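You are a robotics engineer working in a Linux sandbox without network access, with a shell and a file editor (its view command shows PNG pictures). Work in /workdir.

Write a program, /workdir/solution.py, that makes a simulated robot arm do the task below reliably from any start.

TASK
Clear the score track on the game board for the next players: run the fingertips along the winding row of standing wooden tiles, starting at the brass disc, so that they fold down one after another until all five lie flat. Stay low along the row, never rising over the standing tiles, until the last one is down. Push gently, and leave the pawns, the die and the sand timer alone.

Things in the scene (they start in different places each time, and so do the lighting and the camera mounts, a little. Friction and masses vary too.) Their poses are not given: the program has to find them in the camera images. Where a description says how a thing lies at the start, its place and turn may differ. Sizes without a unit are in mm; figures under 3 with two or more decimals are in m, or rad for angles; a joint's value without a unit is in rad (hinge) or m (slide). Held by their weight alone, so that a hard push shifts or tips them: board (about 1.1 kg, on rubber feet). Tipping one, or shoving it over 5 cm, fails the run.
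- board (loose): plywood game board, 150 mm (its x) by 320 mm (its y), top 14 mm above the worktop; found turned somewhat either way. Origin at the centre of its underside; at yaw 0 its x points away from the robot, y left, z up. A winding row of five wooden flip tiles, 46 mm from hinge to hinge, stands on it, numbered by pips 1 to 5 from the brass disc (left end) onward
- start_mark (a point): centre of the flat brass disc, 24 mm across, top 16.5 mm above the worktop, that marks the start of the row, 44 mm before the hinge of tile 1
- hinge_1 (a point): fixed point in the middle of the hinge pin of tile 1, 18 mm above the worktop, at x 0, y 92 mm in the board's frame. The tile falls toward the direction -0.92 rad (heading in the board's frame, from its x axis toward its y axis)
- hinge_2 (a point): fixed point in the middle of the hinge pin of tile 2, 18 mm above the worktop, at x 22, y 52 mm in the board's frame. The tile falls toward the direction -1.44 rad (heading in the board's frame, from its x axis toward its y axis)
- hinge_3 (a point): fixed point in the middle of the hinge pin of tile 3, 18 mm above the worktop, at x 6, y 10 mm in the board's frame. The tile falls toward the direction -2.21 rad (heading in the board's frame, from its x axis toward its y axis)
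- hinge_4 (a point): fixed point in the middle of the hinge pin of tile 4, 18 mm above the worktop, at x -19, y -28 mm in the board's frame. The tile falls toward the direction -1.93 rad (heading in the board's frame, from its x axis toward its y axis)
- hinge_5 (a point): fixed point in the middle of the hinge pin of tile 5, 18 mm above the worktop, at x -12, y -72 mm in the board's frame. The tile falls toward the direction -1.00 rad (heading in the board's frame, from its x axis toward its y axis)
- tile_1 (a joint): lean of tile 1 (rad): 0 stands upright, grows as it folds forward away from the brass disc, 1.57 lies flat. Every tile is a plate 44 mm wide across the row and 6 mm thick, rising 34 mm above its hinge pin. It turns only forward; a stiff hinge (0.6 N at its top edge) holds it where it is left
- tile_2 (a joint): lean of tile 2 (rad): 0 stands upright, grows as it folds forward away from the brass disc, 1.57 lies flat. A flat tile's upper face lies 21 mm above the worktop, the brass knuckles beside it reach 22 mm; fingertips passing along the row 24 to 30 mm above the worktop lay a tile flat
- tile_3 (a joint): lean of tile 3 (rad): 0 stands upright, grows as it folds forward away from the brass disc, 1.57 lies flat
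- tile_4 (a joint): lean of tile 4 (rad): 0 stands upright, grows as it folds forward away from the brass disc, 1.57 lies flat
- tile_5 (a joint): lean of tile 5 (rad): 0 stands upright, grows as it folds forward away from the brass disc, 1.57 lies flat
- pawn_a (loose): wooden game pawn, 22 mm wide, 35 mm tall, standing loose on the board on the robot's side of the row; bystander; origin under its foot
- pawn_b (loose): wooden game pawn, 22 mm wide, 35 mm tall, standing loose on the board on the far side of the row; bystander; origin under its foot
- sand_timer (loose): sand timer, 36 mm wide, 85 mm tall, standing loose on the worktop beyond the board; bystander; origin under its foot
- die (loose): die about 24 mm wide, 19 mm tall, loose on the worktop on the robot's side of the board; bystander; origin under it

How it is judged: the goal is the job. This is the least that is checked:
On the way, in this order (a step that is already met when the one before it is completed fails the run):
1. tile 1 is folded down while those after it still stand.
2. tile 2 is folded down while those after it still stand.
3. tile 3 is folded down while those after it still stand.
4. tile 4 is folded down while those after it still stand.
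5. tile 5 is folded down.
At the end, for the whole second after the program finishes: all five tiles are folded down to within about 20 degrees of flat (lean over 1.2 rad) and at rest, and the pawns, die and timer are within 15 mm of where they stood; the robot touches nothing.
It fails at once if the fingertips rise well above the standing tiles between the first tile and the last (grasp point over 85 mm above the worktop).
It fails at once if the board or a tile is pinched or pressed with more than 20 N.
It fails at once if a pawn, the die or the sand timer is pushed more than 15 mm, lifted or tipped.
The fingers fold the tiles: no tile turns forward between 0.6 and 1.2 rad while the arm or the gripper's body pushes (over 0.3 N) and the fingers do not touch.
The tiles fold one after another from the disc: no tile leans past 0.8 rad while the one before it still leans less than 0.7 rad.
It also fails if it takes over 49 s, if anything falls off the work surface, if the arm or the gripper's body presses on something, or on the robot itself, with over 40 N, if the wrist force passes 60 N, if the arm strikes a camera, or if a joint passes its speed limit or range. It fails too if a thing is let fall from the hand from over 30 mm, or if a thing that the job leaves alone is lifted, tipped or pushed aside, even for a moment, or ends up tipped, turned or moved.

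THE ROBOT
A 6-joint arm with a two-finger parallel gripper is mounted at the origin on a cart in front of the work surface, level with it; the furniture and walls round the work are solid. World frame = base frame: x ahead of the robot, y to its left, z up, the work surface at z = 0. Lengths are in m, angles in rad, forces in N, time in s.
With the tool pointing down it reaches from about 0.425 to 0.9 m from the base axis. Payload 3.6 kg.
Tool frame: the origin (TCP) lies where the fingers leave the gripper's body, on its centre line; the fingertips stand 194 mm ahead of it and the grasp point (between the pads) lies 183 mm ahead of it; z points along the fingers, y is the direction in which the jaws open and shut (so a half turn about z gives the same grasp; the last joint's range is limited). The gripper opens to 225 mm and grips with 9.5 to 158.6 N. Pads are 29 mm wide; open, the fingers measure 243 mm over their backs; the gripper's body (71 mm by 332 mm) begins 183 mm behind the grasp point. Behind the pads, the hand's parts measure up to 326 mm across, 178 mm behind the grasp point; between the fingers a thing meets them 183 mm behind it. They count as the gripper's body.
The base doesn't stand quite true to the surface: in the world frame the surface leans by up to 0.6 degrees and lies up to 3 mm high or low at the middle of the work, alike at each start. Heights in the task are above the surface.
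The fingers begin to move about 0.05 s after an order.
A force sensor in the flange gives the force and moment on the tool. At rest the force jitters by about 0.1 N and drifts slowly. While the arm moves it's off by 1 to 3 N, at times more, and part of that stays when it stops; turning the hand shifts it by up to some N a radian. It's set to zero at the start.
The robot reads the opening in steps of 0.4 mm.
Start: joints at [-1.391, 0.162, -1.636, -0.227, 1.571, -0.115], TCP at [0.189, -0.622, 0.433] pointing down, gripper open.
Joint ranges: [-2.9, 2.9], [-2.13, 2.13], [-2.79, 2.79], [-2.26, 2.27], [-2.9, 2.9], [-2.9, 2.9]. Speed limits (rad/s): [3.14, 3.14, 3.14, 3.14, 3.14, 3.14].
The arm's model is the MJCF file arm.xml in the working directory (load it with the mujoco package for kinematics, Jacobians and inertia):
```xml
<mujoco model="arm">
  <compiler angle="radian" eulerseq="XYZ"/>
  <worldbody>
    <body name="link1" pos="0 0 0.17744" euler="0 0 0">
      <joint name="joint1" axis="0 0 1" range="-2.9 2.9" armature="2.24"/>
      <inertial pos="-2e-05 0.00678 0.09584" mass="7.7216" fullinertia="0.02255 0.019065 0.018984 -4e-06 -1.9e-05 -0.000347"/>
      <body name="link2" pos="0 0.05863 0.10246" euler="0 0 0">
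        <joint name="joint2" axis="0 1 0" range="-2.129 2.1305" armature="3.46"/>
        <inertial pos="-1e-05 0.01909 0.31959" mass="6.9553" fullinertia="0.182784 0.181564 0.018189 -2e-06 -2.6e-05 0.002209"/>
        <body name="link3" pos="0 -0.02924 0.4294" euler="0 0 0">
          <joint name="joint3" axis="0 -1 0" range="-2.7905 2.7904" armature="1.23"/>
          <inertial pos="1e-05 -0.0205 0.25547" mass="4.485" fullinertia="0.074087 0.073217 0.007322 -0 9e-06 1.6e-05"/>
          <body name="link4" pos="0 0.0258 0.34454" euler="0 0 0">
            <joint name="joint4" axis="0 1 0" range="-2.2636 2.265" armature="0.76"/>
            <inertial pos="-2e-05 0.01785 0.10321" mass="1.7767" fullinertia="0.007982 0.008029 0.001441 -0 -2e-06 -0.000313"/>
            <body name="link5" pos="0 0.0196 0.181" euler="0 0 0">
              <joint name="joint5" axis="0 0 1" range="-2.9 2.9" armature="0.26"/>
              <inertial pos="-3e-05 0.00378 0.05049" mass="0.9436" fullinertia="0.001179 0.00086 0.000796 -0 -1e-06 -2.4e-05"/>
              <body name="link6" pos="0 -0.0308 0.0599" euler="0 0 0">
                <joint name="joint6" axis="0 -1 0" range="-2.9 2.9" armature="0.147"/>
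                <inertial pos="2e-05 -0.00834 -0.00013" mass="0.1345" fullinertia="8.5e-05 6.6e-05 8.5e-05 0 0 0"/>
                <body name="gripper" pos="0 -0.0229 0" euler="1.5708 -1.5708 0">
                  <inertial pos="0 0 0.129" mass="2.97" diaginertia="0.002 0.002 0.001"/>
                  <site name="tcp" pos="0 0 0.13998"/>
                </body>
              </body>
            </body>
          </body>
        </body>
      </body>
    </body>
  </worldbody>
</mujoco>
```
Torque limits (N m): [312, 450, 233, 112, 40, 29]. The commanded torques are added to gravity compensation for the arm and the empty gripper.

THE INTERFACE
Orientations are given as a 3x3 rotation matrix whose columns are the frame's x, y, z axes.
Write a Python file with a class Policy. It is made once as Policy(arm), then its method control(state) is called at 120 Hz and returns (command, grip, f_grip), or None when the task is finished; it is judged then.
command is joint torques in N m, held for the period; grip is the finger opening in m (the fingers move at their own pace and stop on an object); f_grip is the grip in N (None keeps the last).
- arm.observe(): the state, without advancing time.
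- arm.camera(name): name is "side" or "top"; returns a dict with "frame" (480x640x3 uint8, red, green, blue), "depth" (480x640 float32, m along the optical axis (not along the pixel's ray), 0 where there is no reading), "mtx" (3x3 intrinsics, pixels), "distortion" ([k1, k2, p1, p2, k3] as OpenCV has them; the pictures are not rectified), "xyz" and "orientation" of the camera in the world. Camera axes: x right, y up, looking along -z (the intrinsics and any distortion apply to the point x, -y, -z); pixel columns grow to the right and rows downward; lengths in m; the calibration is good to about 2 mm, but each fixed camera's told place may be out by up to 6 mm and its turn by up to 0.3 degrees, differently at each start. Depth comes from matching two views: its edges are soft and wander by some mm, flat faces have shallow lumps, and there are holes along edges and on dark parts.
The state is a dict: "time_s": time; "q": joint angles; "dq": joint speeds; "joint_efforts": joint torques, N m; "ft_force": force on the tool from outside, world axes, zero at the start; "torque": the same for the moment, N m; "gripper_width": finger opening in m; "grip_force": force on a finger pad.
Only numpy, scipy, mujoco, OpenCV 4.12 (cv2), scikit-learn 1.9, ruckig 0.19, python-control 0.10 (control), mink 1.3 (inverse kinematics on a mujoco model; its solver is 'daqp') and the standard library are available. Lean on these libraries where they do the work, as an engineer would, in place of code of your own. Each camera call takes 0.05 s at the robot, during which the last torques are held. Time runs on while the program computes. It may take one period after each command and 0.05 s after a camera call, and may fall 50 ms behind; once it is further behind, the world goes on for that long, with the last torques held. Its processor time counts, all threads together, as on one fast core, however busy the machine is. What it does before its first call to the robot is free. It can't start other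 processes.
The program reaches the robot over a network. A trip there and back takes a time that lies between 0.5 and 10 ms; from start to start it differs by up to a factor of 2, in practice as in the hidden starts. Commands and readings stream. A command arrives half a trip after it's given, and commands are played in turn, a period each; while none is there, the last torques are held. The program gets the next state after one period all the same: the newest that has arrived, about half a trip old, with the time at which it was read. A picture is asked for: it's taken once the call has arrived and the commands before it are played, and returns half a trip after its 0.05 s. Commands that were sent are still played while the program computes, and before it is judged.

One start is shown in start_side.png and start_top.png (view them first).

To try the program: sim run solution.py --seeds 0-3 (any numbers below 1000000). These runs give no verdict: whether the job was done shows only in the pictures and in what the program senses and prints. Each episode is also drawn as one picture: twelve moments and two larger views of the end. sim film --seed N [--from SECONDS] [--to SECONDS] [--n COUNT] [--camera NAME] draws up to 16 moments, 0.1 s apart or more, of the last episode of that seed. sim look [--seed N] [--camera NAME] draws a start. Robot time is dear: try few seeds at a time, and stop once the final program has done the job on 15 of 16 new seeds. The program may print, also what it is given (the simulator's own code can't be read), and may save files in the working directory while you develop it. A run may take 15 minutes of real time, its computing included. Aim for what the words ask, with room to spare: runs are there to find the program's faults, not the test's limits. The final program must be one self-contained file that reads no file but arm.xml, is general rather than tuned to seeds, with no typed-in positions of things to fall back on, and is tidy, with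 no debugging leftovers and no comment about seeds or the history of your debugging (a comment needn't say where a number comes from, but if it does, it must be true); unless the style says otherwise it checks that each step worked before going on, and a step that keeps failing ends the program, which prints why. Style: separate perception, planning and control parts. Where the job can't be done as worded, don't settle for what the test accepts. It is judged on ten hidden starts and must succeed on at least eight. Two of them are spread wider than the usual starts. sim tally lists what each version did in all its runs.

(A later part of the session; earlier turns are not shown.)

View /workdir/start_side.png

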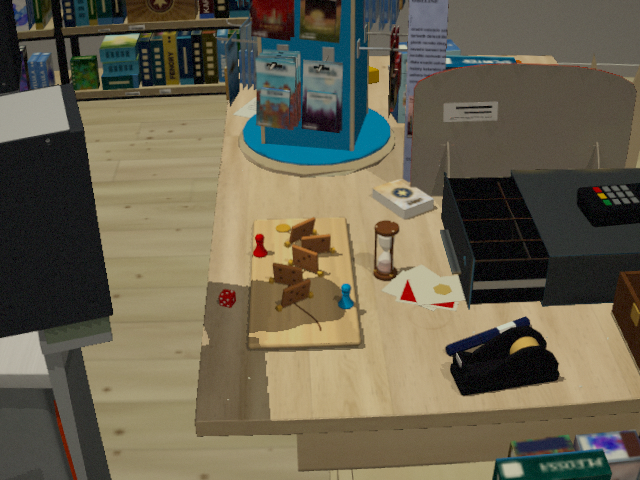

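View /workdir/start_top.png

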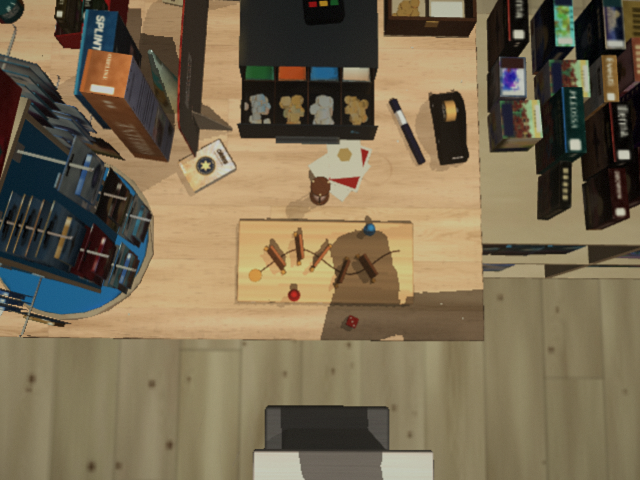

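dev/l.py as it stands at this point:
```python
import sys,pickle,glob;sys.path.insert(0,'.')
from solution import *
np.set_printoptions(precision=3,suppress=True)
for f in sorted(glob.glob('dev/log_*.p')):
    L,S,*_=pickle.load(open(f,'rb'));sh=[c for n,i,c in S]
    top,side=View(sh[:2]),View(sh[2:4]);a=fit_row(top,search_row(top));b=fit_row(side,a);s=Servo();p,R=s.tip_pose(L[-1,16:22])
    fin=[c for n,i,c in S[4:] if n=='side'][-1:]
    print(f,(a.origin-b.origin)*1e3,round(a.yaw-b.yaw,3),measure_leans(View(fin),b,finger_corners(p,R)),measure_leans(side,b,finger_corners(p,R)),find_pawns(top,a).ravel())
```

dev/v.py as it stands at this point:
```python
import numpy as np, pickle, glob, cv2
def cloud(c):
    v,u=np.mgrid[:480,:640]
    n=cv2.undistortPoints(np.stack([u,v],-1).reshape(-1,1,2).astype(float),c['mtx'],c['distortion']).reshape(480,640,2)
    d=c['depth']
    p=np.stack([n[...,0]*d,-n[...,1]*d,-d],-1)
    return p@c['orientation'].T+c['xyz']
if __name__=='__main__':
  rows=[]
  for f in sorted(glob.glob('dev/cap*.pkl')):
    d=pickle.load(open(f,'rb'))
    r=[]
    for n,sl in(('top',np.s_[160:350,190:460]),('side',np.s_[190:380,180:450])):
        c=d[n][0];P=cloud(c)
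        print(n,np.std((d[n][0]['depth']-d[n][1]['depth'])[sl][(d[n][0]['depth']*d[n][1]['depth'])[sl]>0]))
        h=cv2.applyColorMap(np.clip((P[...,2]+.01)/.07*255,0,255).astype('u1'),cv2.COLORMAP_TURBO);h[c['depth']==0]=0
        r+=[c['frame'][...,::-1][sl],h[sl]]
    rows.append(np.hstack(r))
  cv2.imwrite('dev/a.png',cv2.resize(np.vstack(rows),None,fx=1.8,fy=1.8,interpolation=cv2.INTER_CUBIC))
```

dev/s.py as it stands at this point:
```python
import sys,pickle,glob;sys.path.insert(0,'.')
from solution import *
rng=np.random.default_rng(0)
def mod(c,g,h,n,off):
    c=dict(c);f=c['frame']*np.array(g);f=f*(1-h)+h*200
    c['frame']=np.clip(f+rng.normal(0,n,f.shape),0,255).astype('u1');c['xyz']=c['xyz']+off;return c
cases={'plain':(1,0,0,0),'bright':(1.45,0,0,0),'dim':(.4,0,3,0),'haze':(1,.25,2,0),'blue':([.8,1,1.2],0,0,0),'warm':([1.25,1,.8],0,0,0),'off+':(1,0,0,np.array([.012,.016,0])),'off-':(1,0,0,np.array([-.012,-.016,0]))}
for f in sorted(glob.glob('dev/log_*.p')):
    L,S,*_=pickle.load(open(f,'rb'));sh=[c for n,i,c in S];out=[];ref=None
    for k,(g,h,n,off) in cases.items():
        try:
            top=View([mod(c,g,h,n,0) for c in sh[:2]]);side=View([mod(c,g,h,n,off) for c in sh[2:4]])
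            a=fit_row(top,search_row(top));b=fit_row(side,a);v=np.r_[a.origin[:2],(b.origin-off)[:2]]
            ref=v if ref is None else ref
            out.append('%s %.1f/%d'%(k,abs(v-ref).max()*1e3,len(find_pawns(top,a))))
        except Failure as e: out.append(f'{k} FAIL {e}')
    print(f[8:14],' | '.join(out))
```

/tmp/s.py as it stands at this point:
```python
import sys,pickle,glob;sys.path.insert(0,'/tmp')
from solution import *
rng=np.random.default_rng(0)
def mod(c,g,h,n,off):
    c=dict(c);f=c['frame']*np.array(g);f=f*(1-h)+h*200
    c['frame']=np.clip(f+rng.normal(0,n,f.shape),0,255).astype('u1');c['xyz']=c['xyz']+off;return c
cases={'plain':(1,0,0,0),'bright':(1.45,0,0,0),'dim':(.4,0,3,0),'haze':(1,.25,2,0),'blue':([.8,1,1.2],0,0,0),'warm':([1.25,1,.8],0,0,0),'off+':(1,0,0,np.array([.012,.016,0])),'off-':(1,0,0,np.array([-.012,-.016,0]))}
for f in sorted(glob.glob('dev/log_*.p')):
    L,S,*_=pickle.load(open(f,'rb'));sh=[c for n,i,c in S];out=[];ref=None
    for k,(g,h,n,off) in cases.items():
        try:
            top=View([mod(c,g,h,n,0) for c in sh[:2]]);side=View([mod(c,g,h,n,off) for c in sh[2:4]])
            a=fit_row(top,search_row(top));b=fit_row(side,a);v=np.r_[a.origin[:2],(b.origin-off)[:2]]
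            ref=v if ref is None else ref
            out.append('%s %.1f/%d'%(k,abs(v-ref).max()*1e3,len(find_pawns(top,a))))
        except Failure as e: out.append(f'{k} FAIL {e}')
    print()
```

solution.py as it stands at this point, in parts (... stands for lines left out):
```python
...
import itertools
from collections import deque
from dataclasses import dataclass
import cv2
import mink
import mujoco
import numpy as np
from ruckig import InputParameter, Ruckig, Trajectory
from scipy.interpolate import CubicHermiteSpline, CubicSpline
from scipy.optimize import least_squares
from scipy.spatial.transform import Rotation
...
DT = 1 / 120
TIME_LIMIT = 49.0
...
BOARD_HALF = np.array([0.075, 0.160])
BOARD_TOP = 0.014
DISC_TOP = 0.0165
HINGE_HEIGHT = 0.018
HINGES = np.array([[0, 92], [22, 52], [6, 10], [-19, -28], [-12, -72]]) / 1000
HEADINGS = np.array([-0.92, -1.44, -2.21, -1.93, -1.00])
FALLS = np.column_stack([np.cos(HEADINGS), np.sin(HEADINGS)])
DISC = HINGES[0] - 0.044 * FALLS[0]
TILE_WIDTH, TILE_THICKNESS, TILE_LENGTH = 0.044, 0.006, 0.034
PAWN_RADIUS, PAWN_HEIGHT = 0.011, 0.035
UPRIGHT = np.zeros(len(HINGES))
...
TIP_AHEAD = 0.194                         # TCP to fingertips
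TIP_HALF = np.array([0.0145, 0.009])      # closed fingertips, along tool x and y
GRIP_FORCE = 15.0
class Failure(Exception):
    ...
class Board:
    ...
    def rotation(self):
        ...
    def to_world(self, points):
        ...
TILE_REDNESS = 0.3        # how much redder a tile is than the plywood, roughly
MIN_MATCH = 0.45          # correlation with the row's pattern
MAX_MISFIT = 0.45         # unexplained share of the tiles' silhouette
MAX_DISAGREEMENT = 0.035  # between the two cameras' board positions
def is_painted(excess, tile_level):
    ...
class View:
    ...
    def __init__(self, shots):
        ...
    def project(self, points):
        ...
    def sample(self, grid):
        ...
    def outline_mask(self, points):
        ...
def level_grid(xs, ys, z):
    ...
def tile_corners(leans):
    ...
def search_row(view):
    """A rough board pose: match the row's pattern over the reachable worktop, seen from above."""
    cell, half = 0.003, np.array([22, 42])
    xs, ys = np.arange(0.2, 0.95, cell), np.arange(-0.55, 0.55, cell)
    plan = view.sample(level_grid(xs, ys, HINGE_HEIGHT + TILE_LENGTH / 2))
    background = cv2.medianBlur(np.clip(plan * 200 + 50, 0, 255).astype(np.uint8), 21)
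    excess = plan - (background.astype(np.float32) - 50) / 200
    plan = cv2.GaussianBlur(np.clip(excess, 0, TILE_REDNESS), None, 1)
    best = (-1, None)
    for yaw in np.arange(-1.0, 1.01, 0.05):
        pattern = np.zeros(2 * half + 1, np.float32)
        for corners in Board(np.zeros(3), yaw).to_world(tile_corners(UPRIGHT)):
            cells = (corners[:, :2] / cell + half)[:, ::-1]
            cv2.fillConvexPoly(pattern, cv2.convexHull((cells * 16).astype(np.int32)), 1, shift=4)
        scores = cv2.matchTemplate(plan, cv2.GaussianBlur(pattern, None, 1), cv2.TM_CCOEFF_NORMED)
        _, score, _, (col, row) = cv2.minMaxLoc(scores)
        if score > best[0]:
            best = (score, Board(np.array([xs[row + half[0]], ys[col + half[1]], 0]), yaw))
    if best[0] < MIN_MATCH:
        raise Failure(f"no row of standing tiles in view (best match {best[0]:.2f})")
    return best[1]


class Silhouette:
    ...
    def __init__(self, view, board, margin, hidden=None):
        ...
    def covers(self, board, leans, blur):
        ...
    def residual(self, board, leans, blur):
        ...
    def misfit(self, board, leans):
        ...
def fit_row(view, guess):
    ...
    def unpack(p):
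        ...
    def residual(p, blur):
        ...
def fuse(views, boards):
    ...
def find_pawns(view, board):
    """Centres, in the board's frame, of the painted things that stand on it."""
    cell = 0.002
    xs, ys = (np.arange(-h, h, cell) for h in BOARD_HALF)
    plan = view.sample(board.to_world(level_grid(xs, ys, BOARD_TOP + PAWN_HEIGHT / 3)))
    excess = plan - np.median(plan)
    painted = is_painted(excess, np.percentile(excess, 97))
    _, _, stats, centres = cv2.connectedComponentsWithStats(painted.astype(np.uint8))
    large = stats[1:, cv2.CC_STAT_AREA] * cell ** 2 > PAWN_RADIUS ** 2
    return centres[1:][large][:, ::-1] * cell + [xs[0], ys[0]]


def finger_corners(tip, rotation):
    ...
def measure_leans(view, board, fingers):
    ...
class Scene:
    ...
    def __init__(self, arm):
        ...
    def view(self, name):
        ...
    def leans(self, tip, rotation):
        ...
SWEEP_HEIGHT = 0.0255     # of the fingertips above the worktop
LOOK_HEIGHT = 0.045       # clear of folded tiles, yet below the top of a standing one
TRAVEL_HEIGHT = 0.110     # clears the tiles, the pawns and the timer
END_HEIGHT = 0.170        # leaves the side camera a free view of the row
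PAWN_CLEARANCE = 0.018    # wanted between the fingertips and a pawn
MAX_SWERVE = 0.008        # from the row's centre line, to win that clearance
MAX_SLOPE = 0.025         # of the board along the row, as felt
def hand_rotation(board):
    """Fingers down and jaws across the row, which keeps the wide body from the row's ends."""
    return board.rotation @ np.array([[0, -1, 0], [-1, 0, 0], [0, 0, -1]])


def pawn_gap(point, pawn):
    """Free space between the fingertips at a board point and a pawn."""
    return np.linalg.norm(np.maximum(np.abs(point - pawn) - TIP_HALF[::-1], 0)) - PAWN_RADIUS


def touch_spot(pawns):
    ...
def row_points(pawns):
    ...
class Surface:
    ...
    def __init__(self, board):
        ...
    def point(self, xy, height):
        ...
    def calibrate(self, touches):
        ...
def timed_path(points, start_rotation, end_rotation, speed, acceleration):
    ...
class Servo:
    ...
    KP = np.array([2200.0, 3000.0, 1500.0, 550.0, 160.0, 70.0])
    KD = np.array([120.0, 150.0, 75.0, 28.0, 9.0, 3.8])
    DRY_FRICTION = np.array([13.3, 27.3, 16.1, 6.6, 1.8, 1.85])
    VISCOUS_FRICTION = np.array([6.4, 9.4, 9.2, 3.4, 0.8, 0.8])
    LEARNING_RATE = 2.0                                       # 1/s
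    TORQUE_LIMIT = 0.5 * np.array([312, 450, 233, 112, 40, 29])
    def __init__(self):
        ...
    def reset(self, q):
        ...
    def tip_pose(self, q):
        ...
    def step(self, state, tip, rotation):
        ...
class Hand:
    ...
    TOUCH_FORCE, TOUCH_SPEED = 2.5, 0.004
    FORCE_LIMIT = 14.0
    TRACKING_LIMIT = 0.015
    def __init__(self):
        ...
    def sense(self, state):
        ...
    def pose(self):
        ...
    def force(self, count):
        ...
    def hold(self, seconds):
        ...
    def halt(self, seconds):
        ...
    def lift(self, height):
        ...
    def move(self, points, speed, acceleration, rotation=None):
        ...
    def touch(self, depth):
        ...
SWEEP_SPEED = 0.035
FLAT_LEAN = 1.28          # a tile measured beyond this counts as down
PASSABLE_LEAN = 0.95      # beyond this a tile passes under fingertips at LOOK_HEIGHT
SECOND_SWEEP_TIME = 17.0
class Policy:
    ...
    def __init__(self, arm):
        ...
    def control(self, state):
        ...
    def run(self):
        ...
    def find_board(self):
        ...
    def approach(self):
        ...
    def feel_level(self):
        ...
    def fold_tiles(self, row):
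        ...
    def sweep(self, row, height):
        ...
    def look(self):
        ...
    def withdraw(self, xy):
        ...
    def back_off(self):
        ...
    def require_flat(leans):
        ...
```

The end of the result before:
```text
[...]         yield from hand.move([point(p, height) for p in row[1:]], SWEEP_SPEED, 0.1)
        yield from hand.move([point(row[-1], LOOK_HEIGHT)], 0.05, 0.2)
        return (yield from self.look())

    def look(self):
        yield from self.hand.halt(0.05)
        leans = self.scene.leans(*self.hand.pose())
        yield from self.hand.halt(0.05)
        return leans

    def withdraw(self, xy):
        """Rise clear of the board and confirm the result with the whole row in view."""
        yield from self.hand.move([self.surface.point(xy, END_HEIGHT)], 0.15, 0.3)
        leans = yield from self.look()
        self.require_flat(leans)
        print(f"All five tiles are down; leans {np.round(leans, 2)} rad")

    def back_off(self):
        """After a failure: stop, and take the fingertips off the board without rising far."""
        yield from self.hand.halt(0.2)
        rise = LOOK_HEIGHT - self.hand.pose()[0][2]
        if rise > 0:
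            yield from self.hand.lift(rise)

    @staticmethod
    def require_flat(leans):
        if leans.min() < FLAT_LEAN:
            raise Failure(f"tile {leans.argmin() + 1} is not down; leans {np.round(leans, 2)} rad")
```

```bash
cd /workdir; python3 - <<'E'
s=open('solution.py').read()
a='''    large = stats[1:, cv2.CC_STAT_AREA] * cell ** 2 > PAWN_RADIUS ** 2
    return centres[1:][large][:, ::-1] * cell + [xs[0], ys[0]]
'''
assert a in s
s=s.replace(a,'''    centres = centres[1:, ::-1] * cell + [xs[0], ys[0]]
    large = stats[1:, cv2.CC_STAT_AREA] * cell ** 2 > PAWN_RADIUS ** 2
    off_tiles = np.linalg.norm(centres[:, None] - HINGES, axis=2).min(1) > TILE_WIDTH / 2
    return centres[large & off_tiles]
''')
open('solution.py','w').write(s)
E
python3 dev/l.py | cut -c1-20,100-; sim run solution.py --seeds 100-103; sim film --seed 100 --from 17.5 --to 26 --n 16 --camera side
```

```text
dev/log_294807.p [  2 0.081 0.242] [-0.064  0.018  0.053 -0.058]
dev/log_302584.p [ -1 0.121 0.242] [-0.055  0.036  0.059 -0.112]
dev/log_304463.p [  2 0.282 0.081] [-0.058  0.044  0.055 -0.079]
dev/log_318278.p [-5.362 0.322] [-0.061  0.023  0.057 -0.116]
dev/log_318489.p [ 6.242 0.161] [-0.056  0.056  0.057 -0.062]
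dev/log_319728.p [-2121 0.242] [-0.063  0.023  0.058 -0.112]
dev/log_320479.p [-2.    0.081] [-0.058  0.019  0.059 -0.084]
seed 100: ran (29.78 s, 0.2 s of it while the program computed)
  peaks (forces smoothed over 0.04 s; joint_speed as a share of its limit): {'wrist_N': 5.57, 'joint_speed': 0.32}
  printed:
    All five tiles are down; leans [1.45 1.41 1.45 1.41 1.41] rad
seed 101: ran (29.65 s, 0.17 s of it while the program computed)
  peaks (forces smoothed over 0.04 s; joint_speed as a share of its limit): {'wrist_N': 6.9, 'joint_speed': 0.25}
  printed:
    All five tiles are down; leans [1.45 1.41 1.41 1.41 1.41] rad
seed 102: ran (30.22 s, 0.22 s of it while the program computed)
  peaks (forces smoothed over 0.04 s; joint_speed as a share of its limit): {'wrist_N': 6.58, 'joint_speed': 0.19}
  printed:
    All five tiles are down; leans [1.49 1.45 1.41 1.41 1.33] rad
seed 103: ran (30.11 s, 0.17 s of it while the program computed)
  peaks (forces smoothed over 0.04 s; joint_speed as a share of its limit): {'wrist_N': 5.88, 'joint_speed': 0.19}
  printed:
    All five tiles are down; leans [1.41 1.37 1.41 1.41 1.41] rad
seed 100 drawn, picture: /workdir/pics/film_17_100.png
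seed 101 drawn, picture: /workdir/pics/film_17_101.png
seed 102 drawn, picture: /workdir/pics/film_17_102.png
seed 103 drawn, picture: /workdir/pics/film_17_103.png
4 run
picture: /workdir/pics/part_0_100.png
```

View /workdir/pics/part_0_100.png

```bash
cd /workdir; cat > dev/m.py <<'E'
import sys,glob,cv2,numpy as np
r=[]
for s in sys.argv[1:]:
    im=cv2.imread(sorted(glob.glob(f'pics/film_*_{s}.png'))[-1])
    a=cv2.resize(im[:225,:300],(600,450),interpolation=cv2.INTER_CUBIC);b=im[675:1125,600:1200]
    c=np.hstack([x[165:385,160:440] for x in(a,b)]);c=cv2.resize(c,None,fx=1.7,fy=1.7,interpolation=cv2.INTER_CUBIC)
    cv2.putText(c,s,(5,20),0,.7,(0,0,255),2);r.append(c)
cv2.imwrite('dev/a.png',np.vstack([np.hstack(r[i:i+2]) for i in range(0,len(r),2)]))
E
python3 dev/m.py 100 101 102 103
```

View /workdir/dev/a.png

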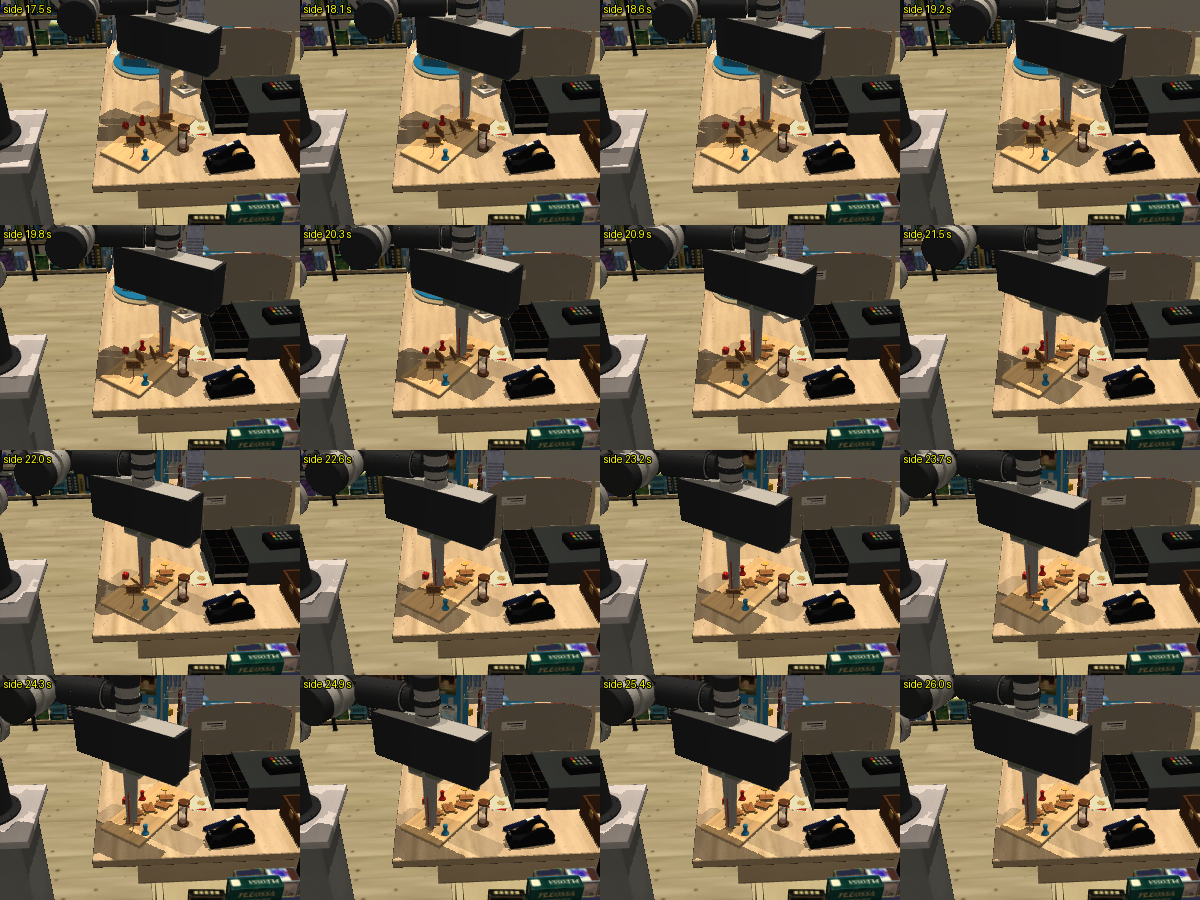

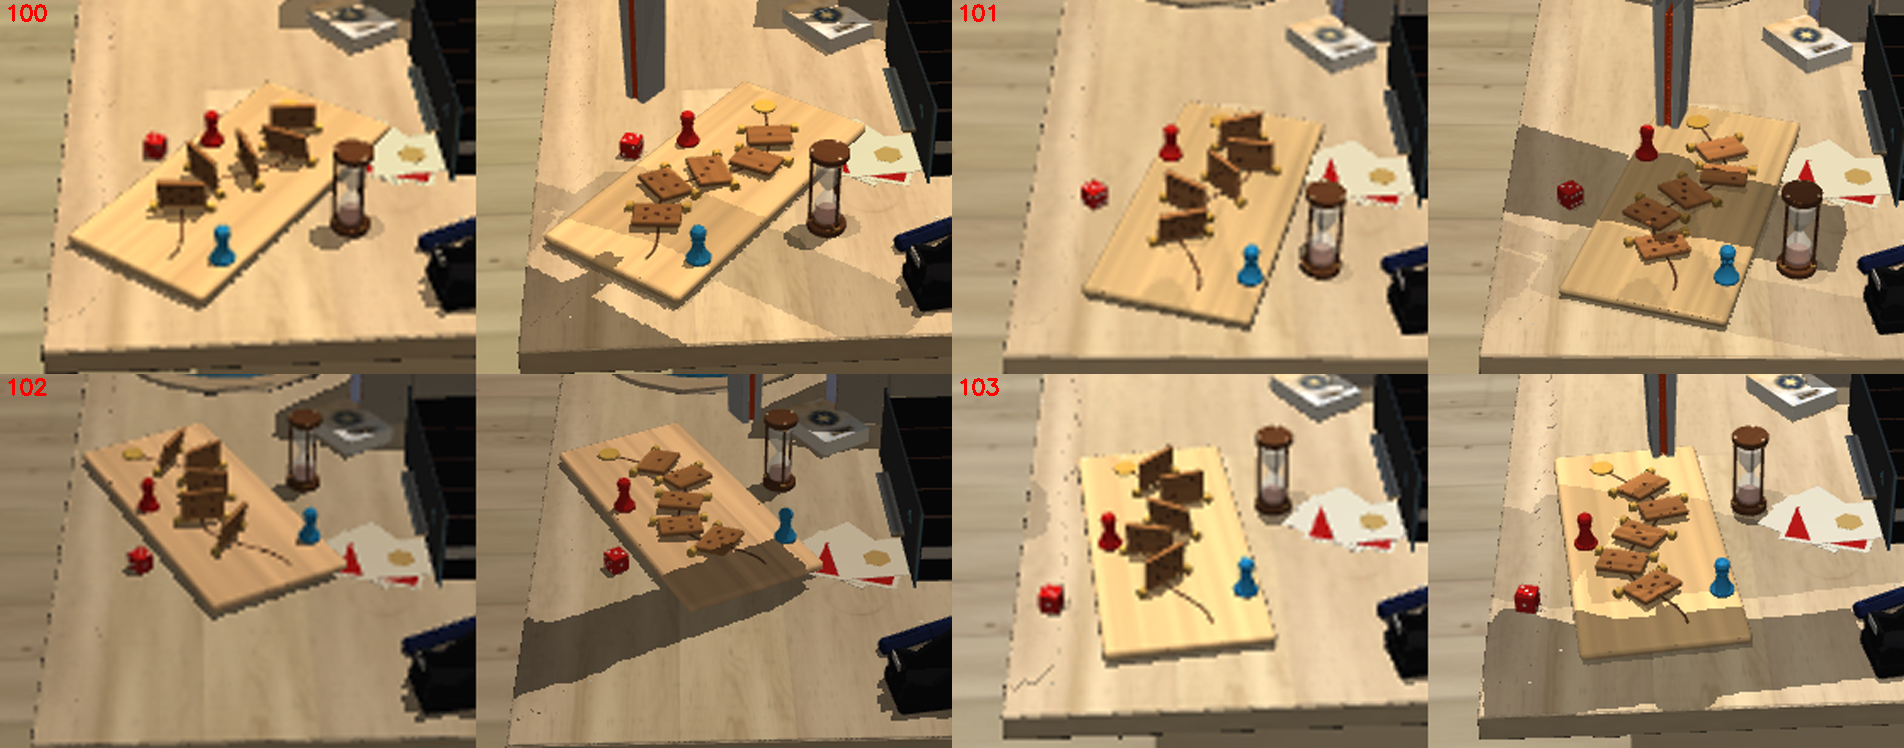

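```bash
cd /workdir; cat > dev/c.py <<'E'
import sys,pickle,glob;sys.path[:0]=['.','dev']
from solution import *
from v import cloud
from scipy.spatial import cKDTree as T
np.set_printoptions(precision=2,suppress=True,linewidth=150)
C=[]
for f in sorted(glob.glob('dev/log_*.p')):
    L,S,*_=pickle.load(open(f,'rb'));c=S[0][2];c2=S[2][2]
    P=np.vstack([cloud(x)[x['depth']>0] for x in(c,c2)]);P=P[(P[:,2]>.19)&(P[:,2]<.38)&(P[:,0]>.25)&(P[:,0]<.8)&(P[:,1]>0)&(P[:,1]<.5)]
    P=P[T(P).query_ball_point(P,.012,return_length=True)>12];C.append(P)
    print([round(P[(P[:,0]>a)&(P[:,0]<a+.07),1].min(initial=.5),3) for a in np.arange(.3,.75,.07)])
P=np.vstack(C)
for cx,cy in((.52,.04),(.58,.08),(.5,.09)):
  for clip in(9,.35):
    o=[]
    for yaw in(-1,-.7,-.4,0,.4,.7,1):
        b=Board(np.array([cx,cy,0]),yaw);d=b.to_world([*DISC,0]);h=Board(d,np.clip(yaw,-clip,clip))
        l=np.abs((P-d)@h.rotation)[:,:2]-[.166,.036];o.append(np.linalg.norm(np.maximum(l,0),axis=1).min()*1e3)
    print(cx,cy,clip,np.round(o))
for yaw in(-1,1):
  for cx,cy in((.48,.08),(.48,-.08)):
    b=Board(np.array([cx,cy,0]),yaw);s=Servo();s.reset(np.array([-1.391, 0.162, -1.636, -0.227, 1.571, -0.115]))
    for xy in([-.02,-.128],DISC):
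        for p,r in timed_path([s.tip,b.to_world([*xy,.02])],s.rotation,hand_rotation(b),.25,.5): s.step({'q':s.q,'dq':s.dq},p,r)
        print(yaw,cx,cy,s.q,round(np.linalg.norm(s.tip_pose(s.q)[0]-p),4))
E
python3 dev/c.py
```

```text
[np.float64(0.468), np.float64(0.354), np.float64(0.339), np.float64(0.33), np.float64(0.392), np.float64(0.262), np.float64(0.264)]
[np.float64(0.469), np.float64(0.356), np.float64(0.341), np.float64(0.327), np.float64(0.389), np.float64(0.267), np.float64(0.259)]
[np.float64(0.482), np.float64(0.361), np.float64(0.345), np.float64(0.333), np.float64(0.369), np.float64(0.277), np.float64(0.269)]
[np.float64(0.5), np.float64(0.363), np.float64(0.347), np.float64(0.329), np.float64(0.387), np.float64(0.265), np.float64(0.265)]
[np.float64(0.5), np.float64(0.355), np.float64(0.345), np.float64(0.329), np.float64(0.391), np.float64(0.265), np.float64(0.257)]
[np.float64(0.5), np.float64(0.358), np.float64(0.337), np.float64(0.325), np.float64(0.39), np.float64(0.265), np.float64(0.262)]
[np.float64(0.472), np.float64(0.355), np.float64(0.34), np.float64(0.333), np.float64(0.395), np.float64(0.267), np.float64(0.263)]
0.52 0.04 9 [ 37.  57.  93.  66.  91.  72. 103.]
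0.52 0.04 0.35 [113. 102. 100.  66.  91. 116. 148.]
0.58 0.08 9 [21.  0. 44. 19. 22. 46. 43.]
0.58 0.08 0.35 [55. 44. 44. 19. 21. 57. 92.]
0.5 0.09 9 [ 0. 11. 54. 40. 37. 31. 54.]
0.5 0.09 0.35 [73. 60. 60. 40. 45. 64. 99.]
-1 0.48 0.08 [-0.13 -0.14 -2.75 -1.04  1.57  2.44] 0.0
-1 0.48 0.08 [ 0.16  0.35 -2.15 -0.93  1.57  2.74] 0.0
-1 0.48 -0.08 [-0.55 -0.07 -2.7  -1.06  1.57  2.02] 0.0
-1 0.48 -0.08 [-0.11  0.3  -2.22 -0.96  1.57  2.46] 0.0
1 0.48 0.08 [-0.14  0.31 -2.21 -0.95  1.57  0.43] 0.0
1 0.48 0.08 [ 0.14 -0.09 -2.71 -1.06  1.57  0.71] 0.0
1 0.48 -0.08 [-0.41  0.35 -2.15 -0.93  1.57  0.17] 0.0
1 0.48 -0.08 [-0.3  -0.15 -2.76 -1.04  1.57  0.27] 0.0
```

```bash
cd /workdir; python3 - <<'E'
s=open('solution.py').read()
def rep(a,b):
    global s
    assert s.count(a)==1,a
    s=s.replace(a,b)
rep('''    """Fingers down and jaws across the row, which keeps the wide body from the row's ends."""
    return board.rotation @ np.array(''','''    """Fingers down, jaws roughly across the row."""
    yaw = np.clip(board.yaw, -MAX_HAND_YAW, MAX_HAND_YAW)
    return Rotation.from_euler("z", yaw).as_matrix() @ np.array(''')
rep('''as felt
''','''as felt
MAX_HAND_YAW = 0.35       # keeps the hand's wide body from swinging out over the row's ends
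''')
rep('''    """Free space between the fingertips at a board point and a pawn."""
    return np.linalg.norm(np.maximum(np.abs(point - pawn) - TIP_HALF[::-1], 0)) - PAWN_RADIUS''','''    """Free space between a pawn and the fingertips at a board point, however they are turned."""
    return np.linalg.norm(point - pawn) - np.linalg.norm(TIP_HALF) - PAWN_RADIUS''')
rep("0.003, np.array([22, 42])","0.003, np.array([38, 42])")
rep("np.arange(-1.0, 1.01, 0.05)","np.arange(-1.3, 1.31, 0.05)")
open('solution.py','w').write(s)
E
python3 dev/s.py; sed 's/^    return best\[1\]/    print(round(best[0],2),end=" ");return best[1]/' solution.py > /tmp/solution.py;python3 /tmp/s.py; awk 'length>100' solution.py
```

```text
294807 plain 0.0/2 | bright 0.1/2 | dim 0.9/2 | haze 3.3/2 | blue 0.0/2 | warm 0.0/3 | off+ 0.0/2 | off- 0.1/2
302584 plain 0.0/2 | bright 1.0/2 | dim 0.8/2 | haze FAIL no row of standing tiles in view (best match 0.35) | blue 0.5/2 | warm 0.5/2 | off+ 0.0/2 | off- 0.0/2
304463 plain 0.0/2 | bright 0.2/2 | dim 0.5/2 | haze 0.5/2 | blue 0.0/2 | warm 0.3/2 | off+ 0.0/2 | off- 0.0/2
318278 plain 0.0/2 | bright 0.1/2 | dim 0.7/2 | haze 0.7/2 | blue 0.0/2 | warm 0.0/2 | off+ 0.0/2 | off- 0.0/2
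318489 plain 0.0/2 | bright 0.3/2 | dim 0.7/2 | haze 0.2/2 | blue 0.0/2 | warm 0.0/2 | off+ 0.0/2 | off- 0.1/2
319728 plain 0.0/2 | bright 1.3/2 | dim 1.2/2 | haze FAIL no row of standing tiles in view (best match 0.40) | blue 0.1/2 | warm 0.2/2 | off+ 0.0/2 | off- 0.0/2
320479 plain 0.0/2 | bright 0.5/2 | dim 0.6/2 | haze 0.6/2 | blue 0.0/2 | warm 0.1/2 | off+ 0.2/2 | off- 0.4/2
0.64 0.66 0.64 0.54 0.64 0.64 0.64 0.64 
0.48 0.53 0.48 0.48 0.47 0.48 0.48 
0.75 0.68 0.74 0.6 0.75 0.72 0.75 0.75 
0.69 0.65 0.67 0.5 0.68 0.68 0.69 0.69 
0.72 0.72 0.7 0.5 0.72 0.74 0.72 0.72 
0.59 0.63 0.54 0.59 0.59 0.59 0.59 
0.7 0.7 0.71 0.72 0.7 0.69 0.7 0.7 
    return Rotation.from_euler("z", yaw).as_matrix() @ np.array([[0, -1, 0], [-1, 0, 0], [0, 0, -1]])
```

```bash
cd /workdir; python3 - <<'E'
s=open('solution.py').read()
a=s.index("    cell, half = 0.003");b=s.index("    if best[0] < MIN_MATCH")
s=s[:a]+'''    cell, half = 0.003, np.array([17, 39])
    offsets = np.arange(-150, 151) * cell
    centre = np.array([0.55, 0, 0])
    plan = view.sample(centre + level_grid(offsets, offsets, HINGE_HEIGHT + TILE_LENGTH / 2))
    background = cv2.medianBlur(np.clip(plan * 200 + 50, 0, 255).astype(np.uint8), 21)
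    excess = plan - (background.astype(np.float32) - 50) / 200
    plan = cv2.GaussianBlur(np.clip(excess, 0, TILE_REDNESS), None, 1)

    pattern = np.zeros(2 * half + 1, np.float32)
    for corners in tile_corners(UPRIGHT):
        cells = (corners[:, :2] / cell + half)[:, ::-1]
        cv2.fillConvexPoly(pattern, cv2.convexHull((cells * 16).astype(np.int32)), 1, shift=4)
    pattern = cv2.GaussianBlur(pattern, None, 1)

    best = (-1, None)
    for yaw in np.arange(-1.3, 1.31, 0.05):
        turn = cv2.getRotationMatrix2D((len(offsets) // 2,) * 2, -np.degrees(yaw), 1)
        scores = cv2.matchTemplate(cv2.warpAffine(plan, turn, plan.shape), pattern,
                                   cv2.TM_CCOEFF_NORMED)
        _, score, _, (col, row) = cv2.minMaxLoc(scores)
        if score > best[0]:
            shift = np.append(offsets[half + [row, col]], 0)
            best = (score, Board(Board(centre, yaw).to_world(shift), yaw))
'''+s[b:]
s=s.replace('''    return Rotation.from_euler("z", yaw).as_matrix() @ np.array([[0, -1, 0], [-1, 0, 0], [0, 0, -1]])''','''    down = np.array([[0, -1, 0], [-1, 0, 0], [0, 0, -1]])
    return Rotation.from_euler("z", yaw).as_matrix() @ down''')
open('solution.py','w').write(s)
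E
time python3 dev/s.py; sed 's/^    return best\[1\]/    print(round(best[0],2),end=" ");return best[1]/' solution.py > /tmp/solution.py;python3 /tmp/s.py; python3 dev/l.py; awk 'length>100' solution.py
```

```text
294807 plain 0.0/2 | bright 0.1/2 | dim 0.9/2 | haze 3.3/2 | blue 0.0/2 | warm 0.2/3 | off+ 0.0/2 | off- 0.1/2
302584 plain 0.0/2 | bright 1.0/2 | dim 0.8/2 | haze 1.1/1 | blue 0.0/2 | warm 0.1/2 | off+ 0.0/2 | off- 0.0/2
304463 plain 0.0/2 | bright 0.2/2 | dim 0.5/2 | haze 0.5/2 | blue 0.0/2 | warm 0.3/2 | off+ 0.0/2 | off- 0.0/2
318278 plain 0.0/2 | bright 0.1/2 | dim 0.7/2 | haze 0.7/2 | blue 0.0/2 | warm 0.0/2 | off+ 0.0/2 | off- 0.0/2
318489 plain 0.0/2 | bright 0.3/2 | dim 0.5/2 | haze 0.2/2 | blue 0.0/2 | warm 0.0/2 | off+ 0.0/2 | off- 0.1/2
319728 plain 0.0/2 | bright 1.3/2 | dim 1.2/2 | haze 1.1/2 | blue 0.1/2 | warm 0.2/2 | off+ 0.0/2 | off- 0.0/2
320479 plain 0.0/2 | bright 0.5/2 | dim 0.6/2 | haze 0.6/2 | blue 0.0/2 | warm 0.1/2 | off+ 0.2/2 | off- 0.4/2
0.85 0.84 0.84 0.82 0.85 0.85 0.85 0.85 
0.83 0.84 0.8 0.75 0.83 0.83 0.83 0.83 
0.91 0.79 0.91 0.9 0.91 0.84 0.91 0.91 
0.85 0.81 0.85 0.83 0.85 0.84 0.85 0.85 
0.89 0.83 0.89 0.83 0.89 0.87 0.89 0.89 
0.85 0.82 0.85 0.83 0.85 0.85 0.85 0.85 
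0.89 0.9 0.89 0.89 0.89 0.88 0.89 0.89 
dev/log_294807.p [  2.173 -10.755   0.   ] -0.008 [1.449 1.449 1.449 1.449 1.449] [0.201 0.04  0.282 0.081 0.242] [-0.064  0.018  0.053 -0.058]
dev/log_302584.p [ -3.235 -11.672   0.   ] -0.001 [1.489 1.449 1.449 1.449 1.409] [0.242 0.121 0.081 0.121 0.242] [-0.056  0.036  0.058 -0.113]
dev/log_304463.p [  3.306 -12.185   0.   ] -0.012 [1.449 1.449 1.409 1.449 1.409] [0.201 0.121 0.282 0.282 0.081] [-0.058  0.044  0.055 -0.079]
dev/log_318278.p [-5.968  5.439  0.   ] -0.002 [1.489 1.449 1.409 1.449 1.409] [0.322 0.201 0.201 0.362 0.322] [-0.061  0.023  0.057 -0.116]
dev/log_318489.p [ 6.725 -5.886  0.   ] -0.011 [1.449 1.53  1.449 1.449 1.409] [0.121 0.121 0.242 0.242 0.161] [-0.056  0.056  0.057 -0.062]
dev/log_319728.p [-2.071 -2.665  0.   ] 0.001 [1.489 1.449 1.409 1.409 1.328] [0.121 0.362 0.121 0.121 0.242] [-0.063  0.023  0.058 -0.112]
dev/log_320479.p [-2.428  0.447  0.   ] -0.015 [1.409 1.369 1.369 1.369 1.328] [0.242 0.282 0.161 0.    0.081] [-0.058  0.019  0.059 -0.084]

real	0m26.957s
user	1m31.457s
sys	0m0.561s
```

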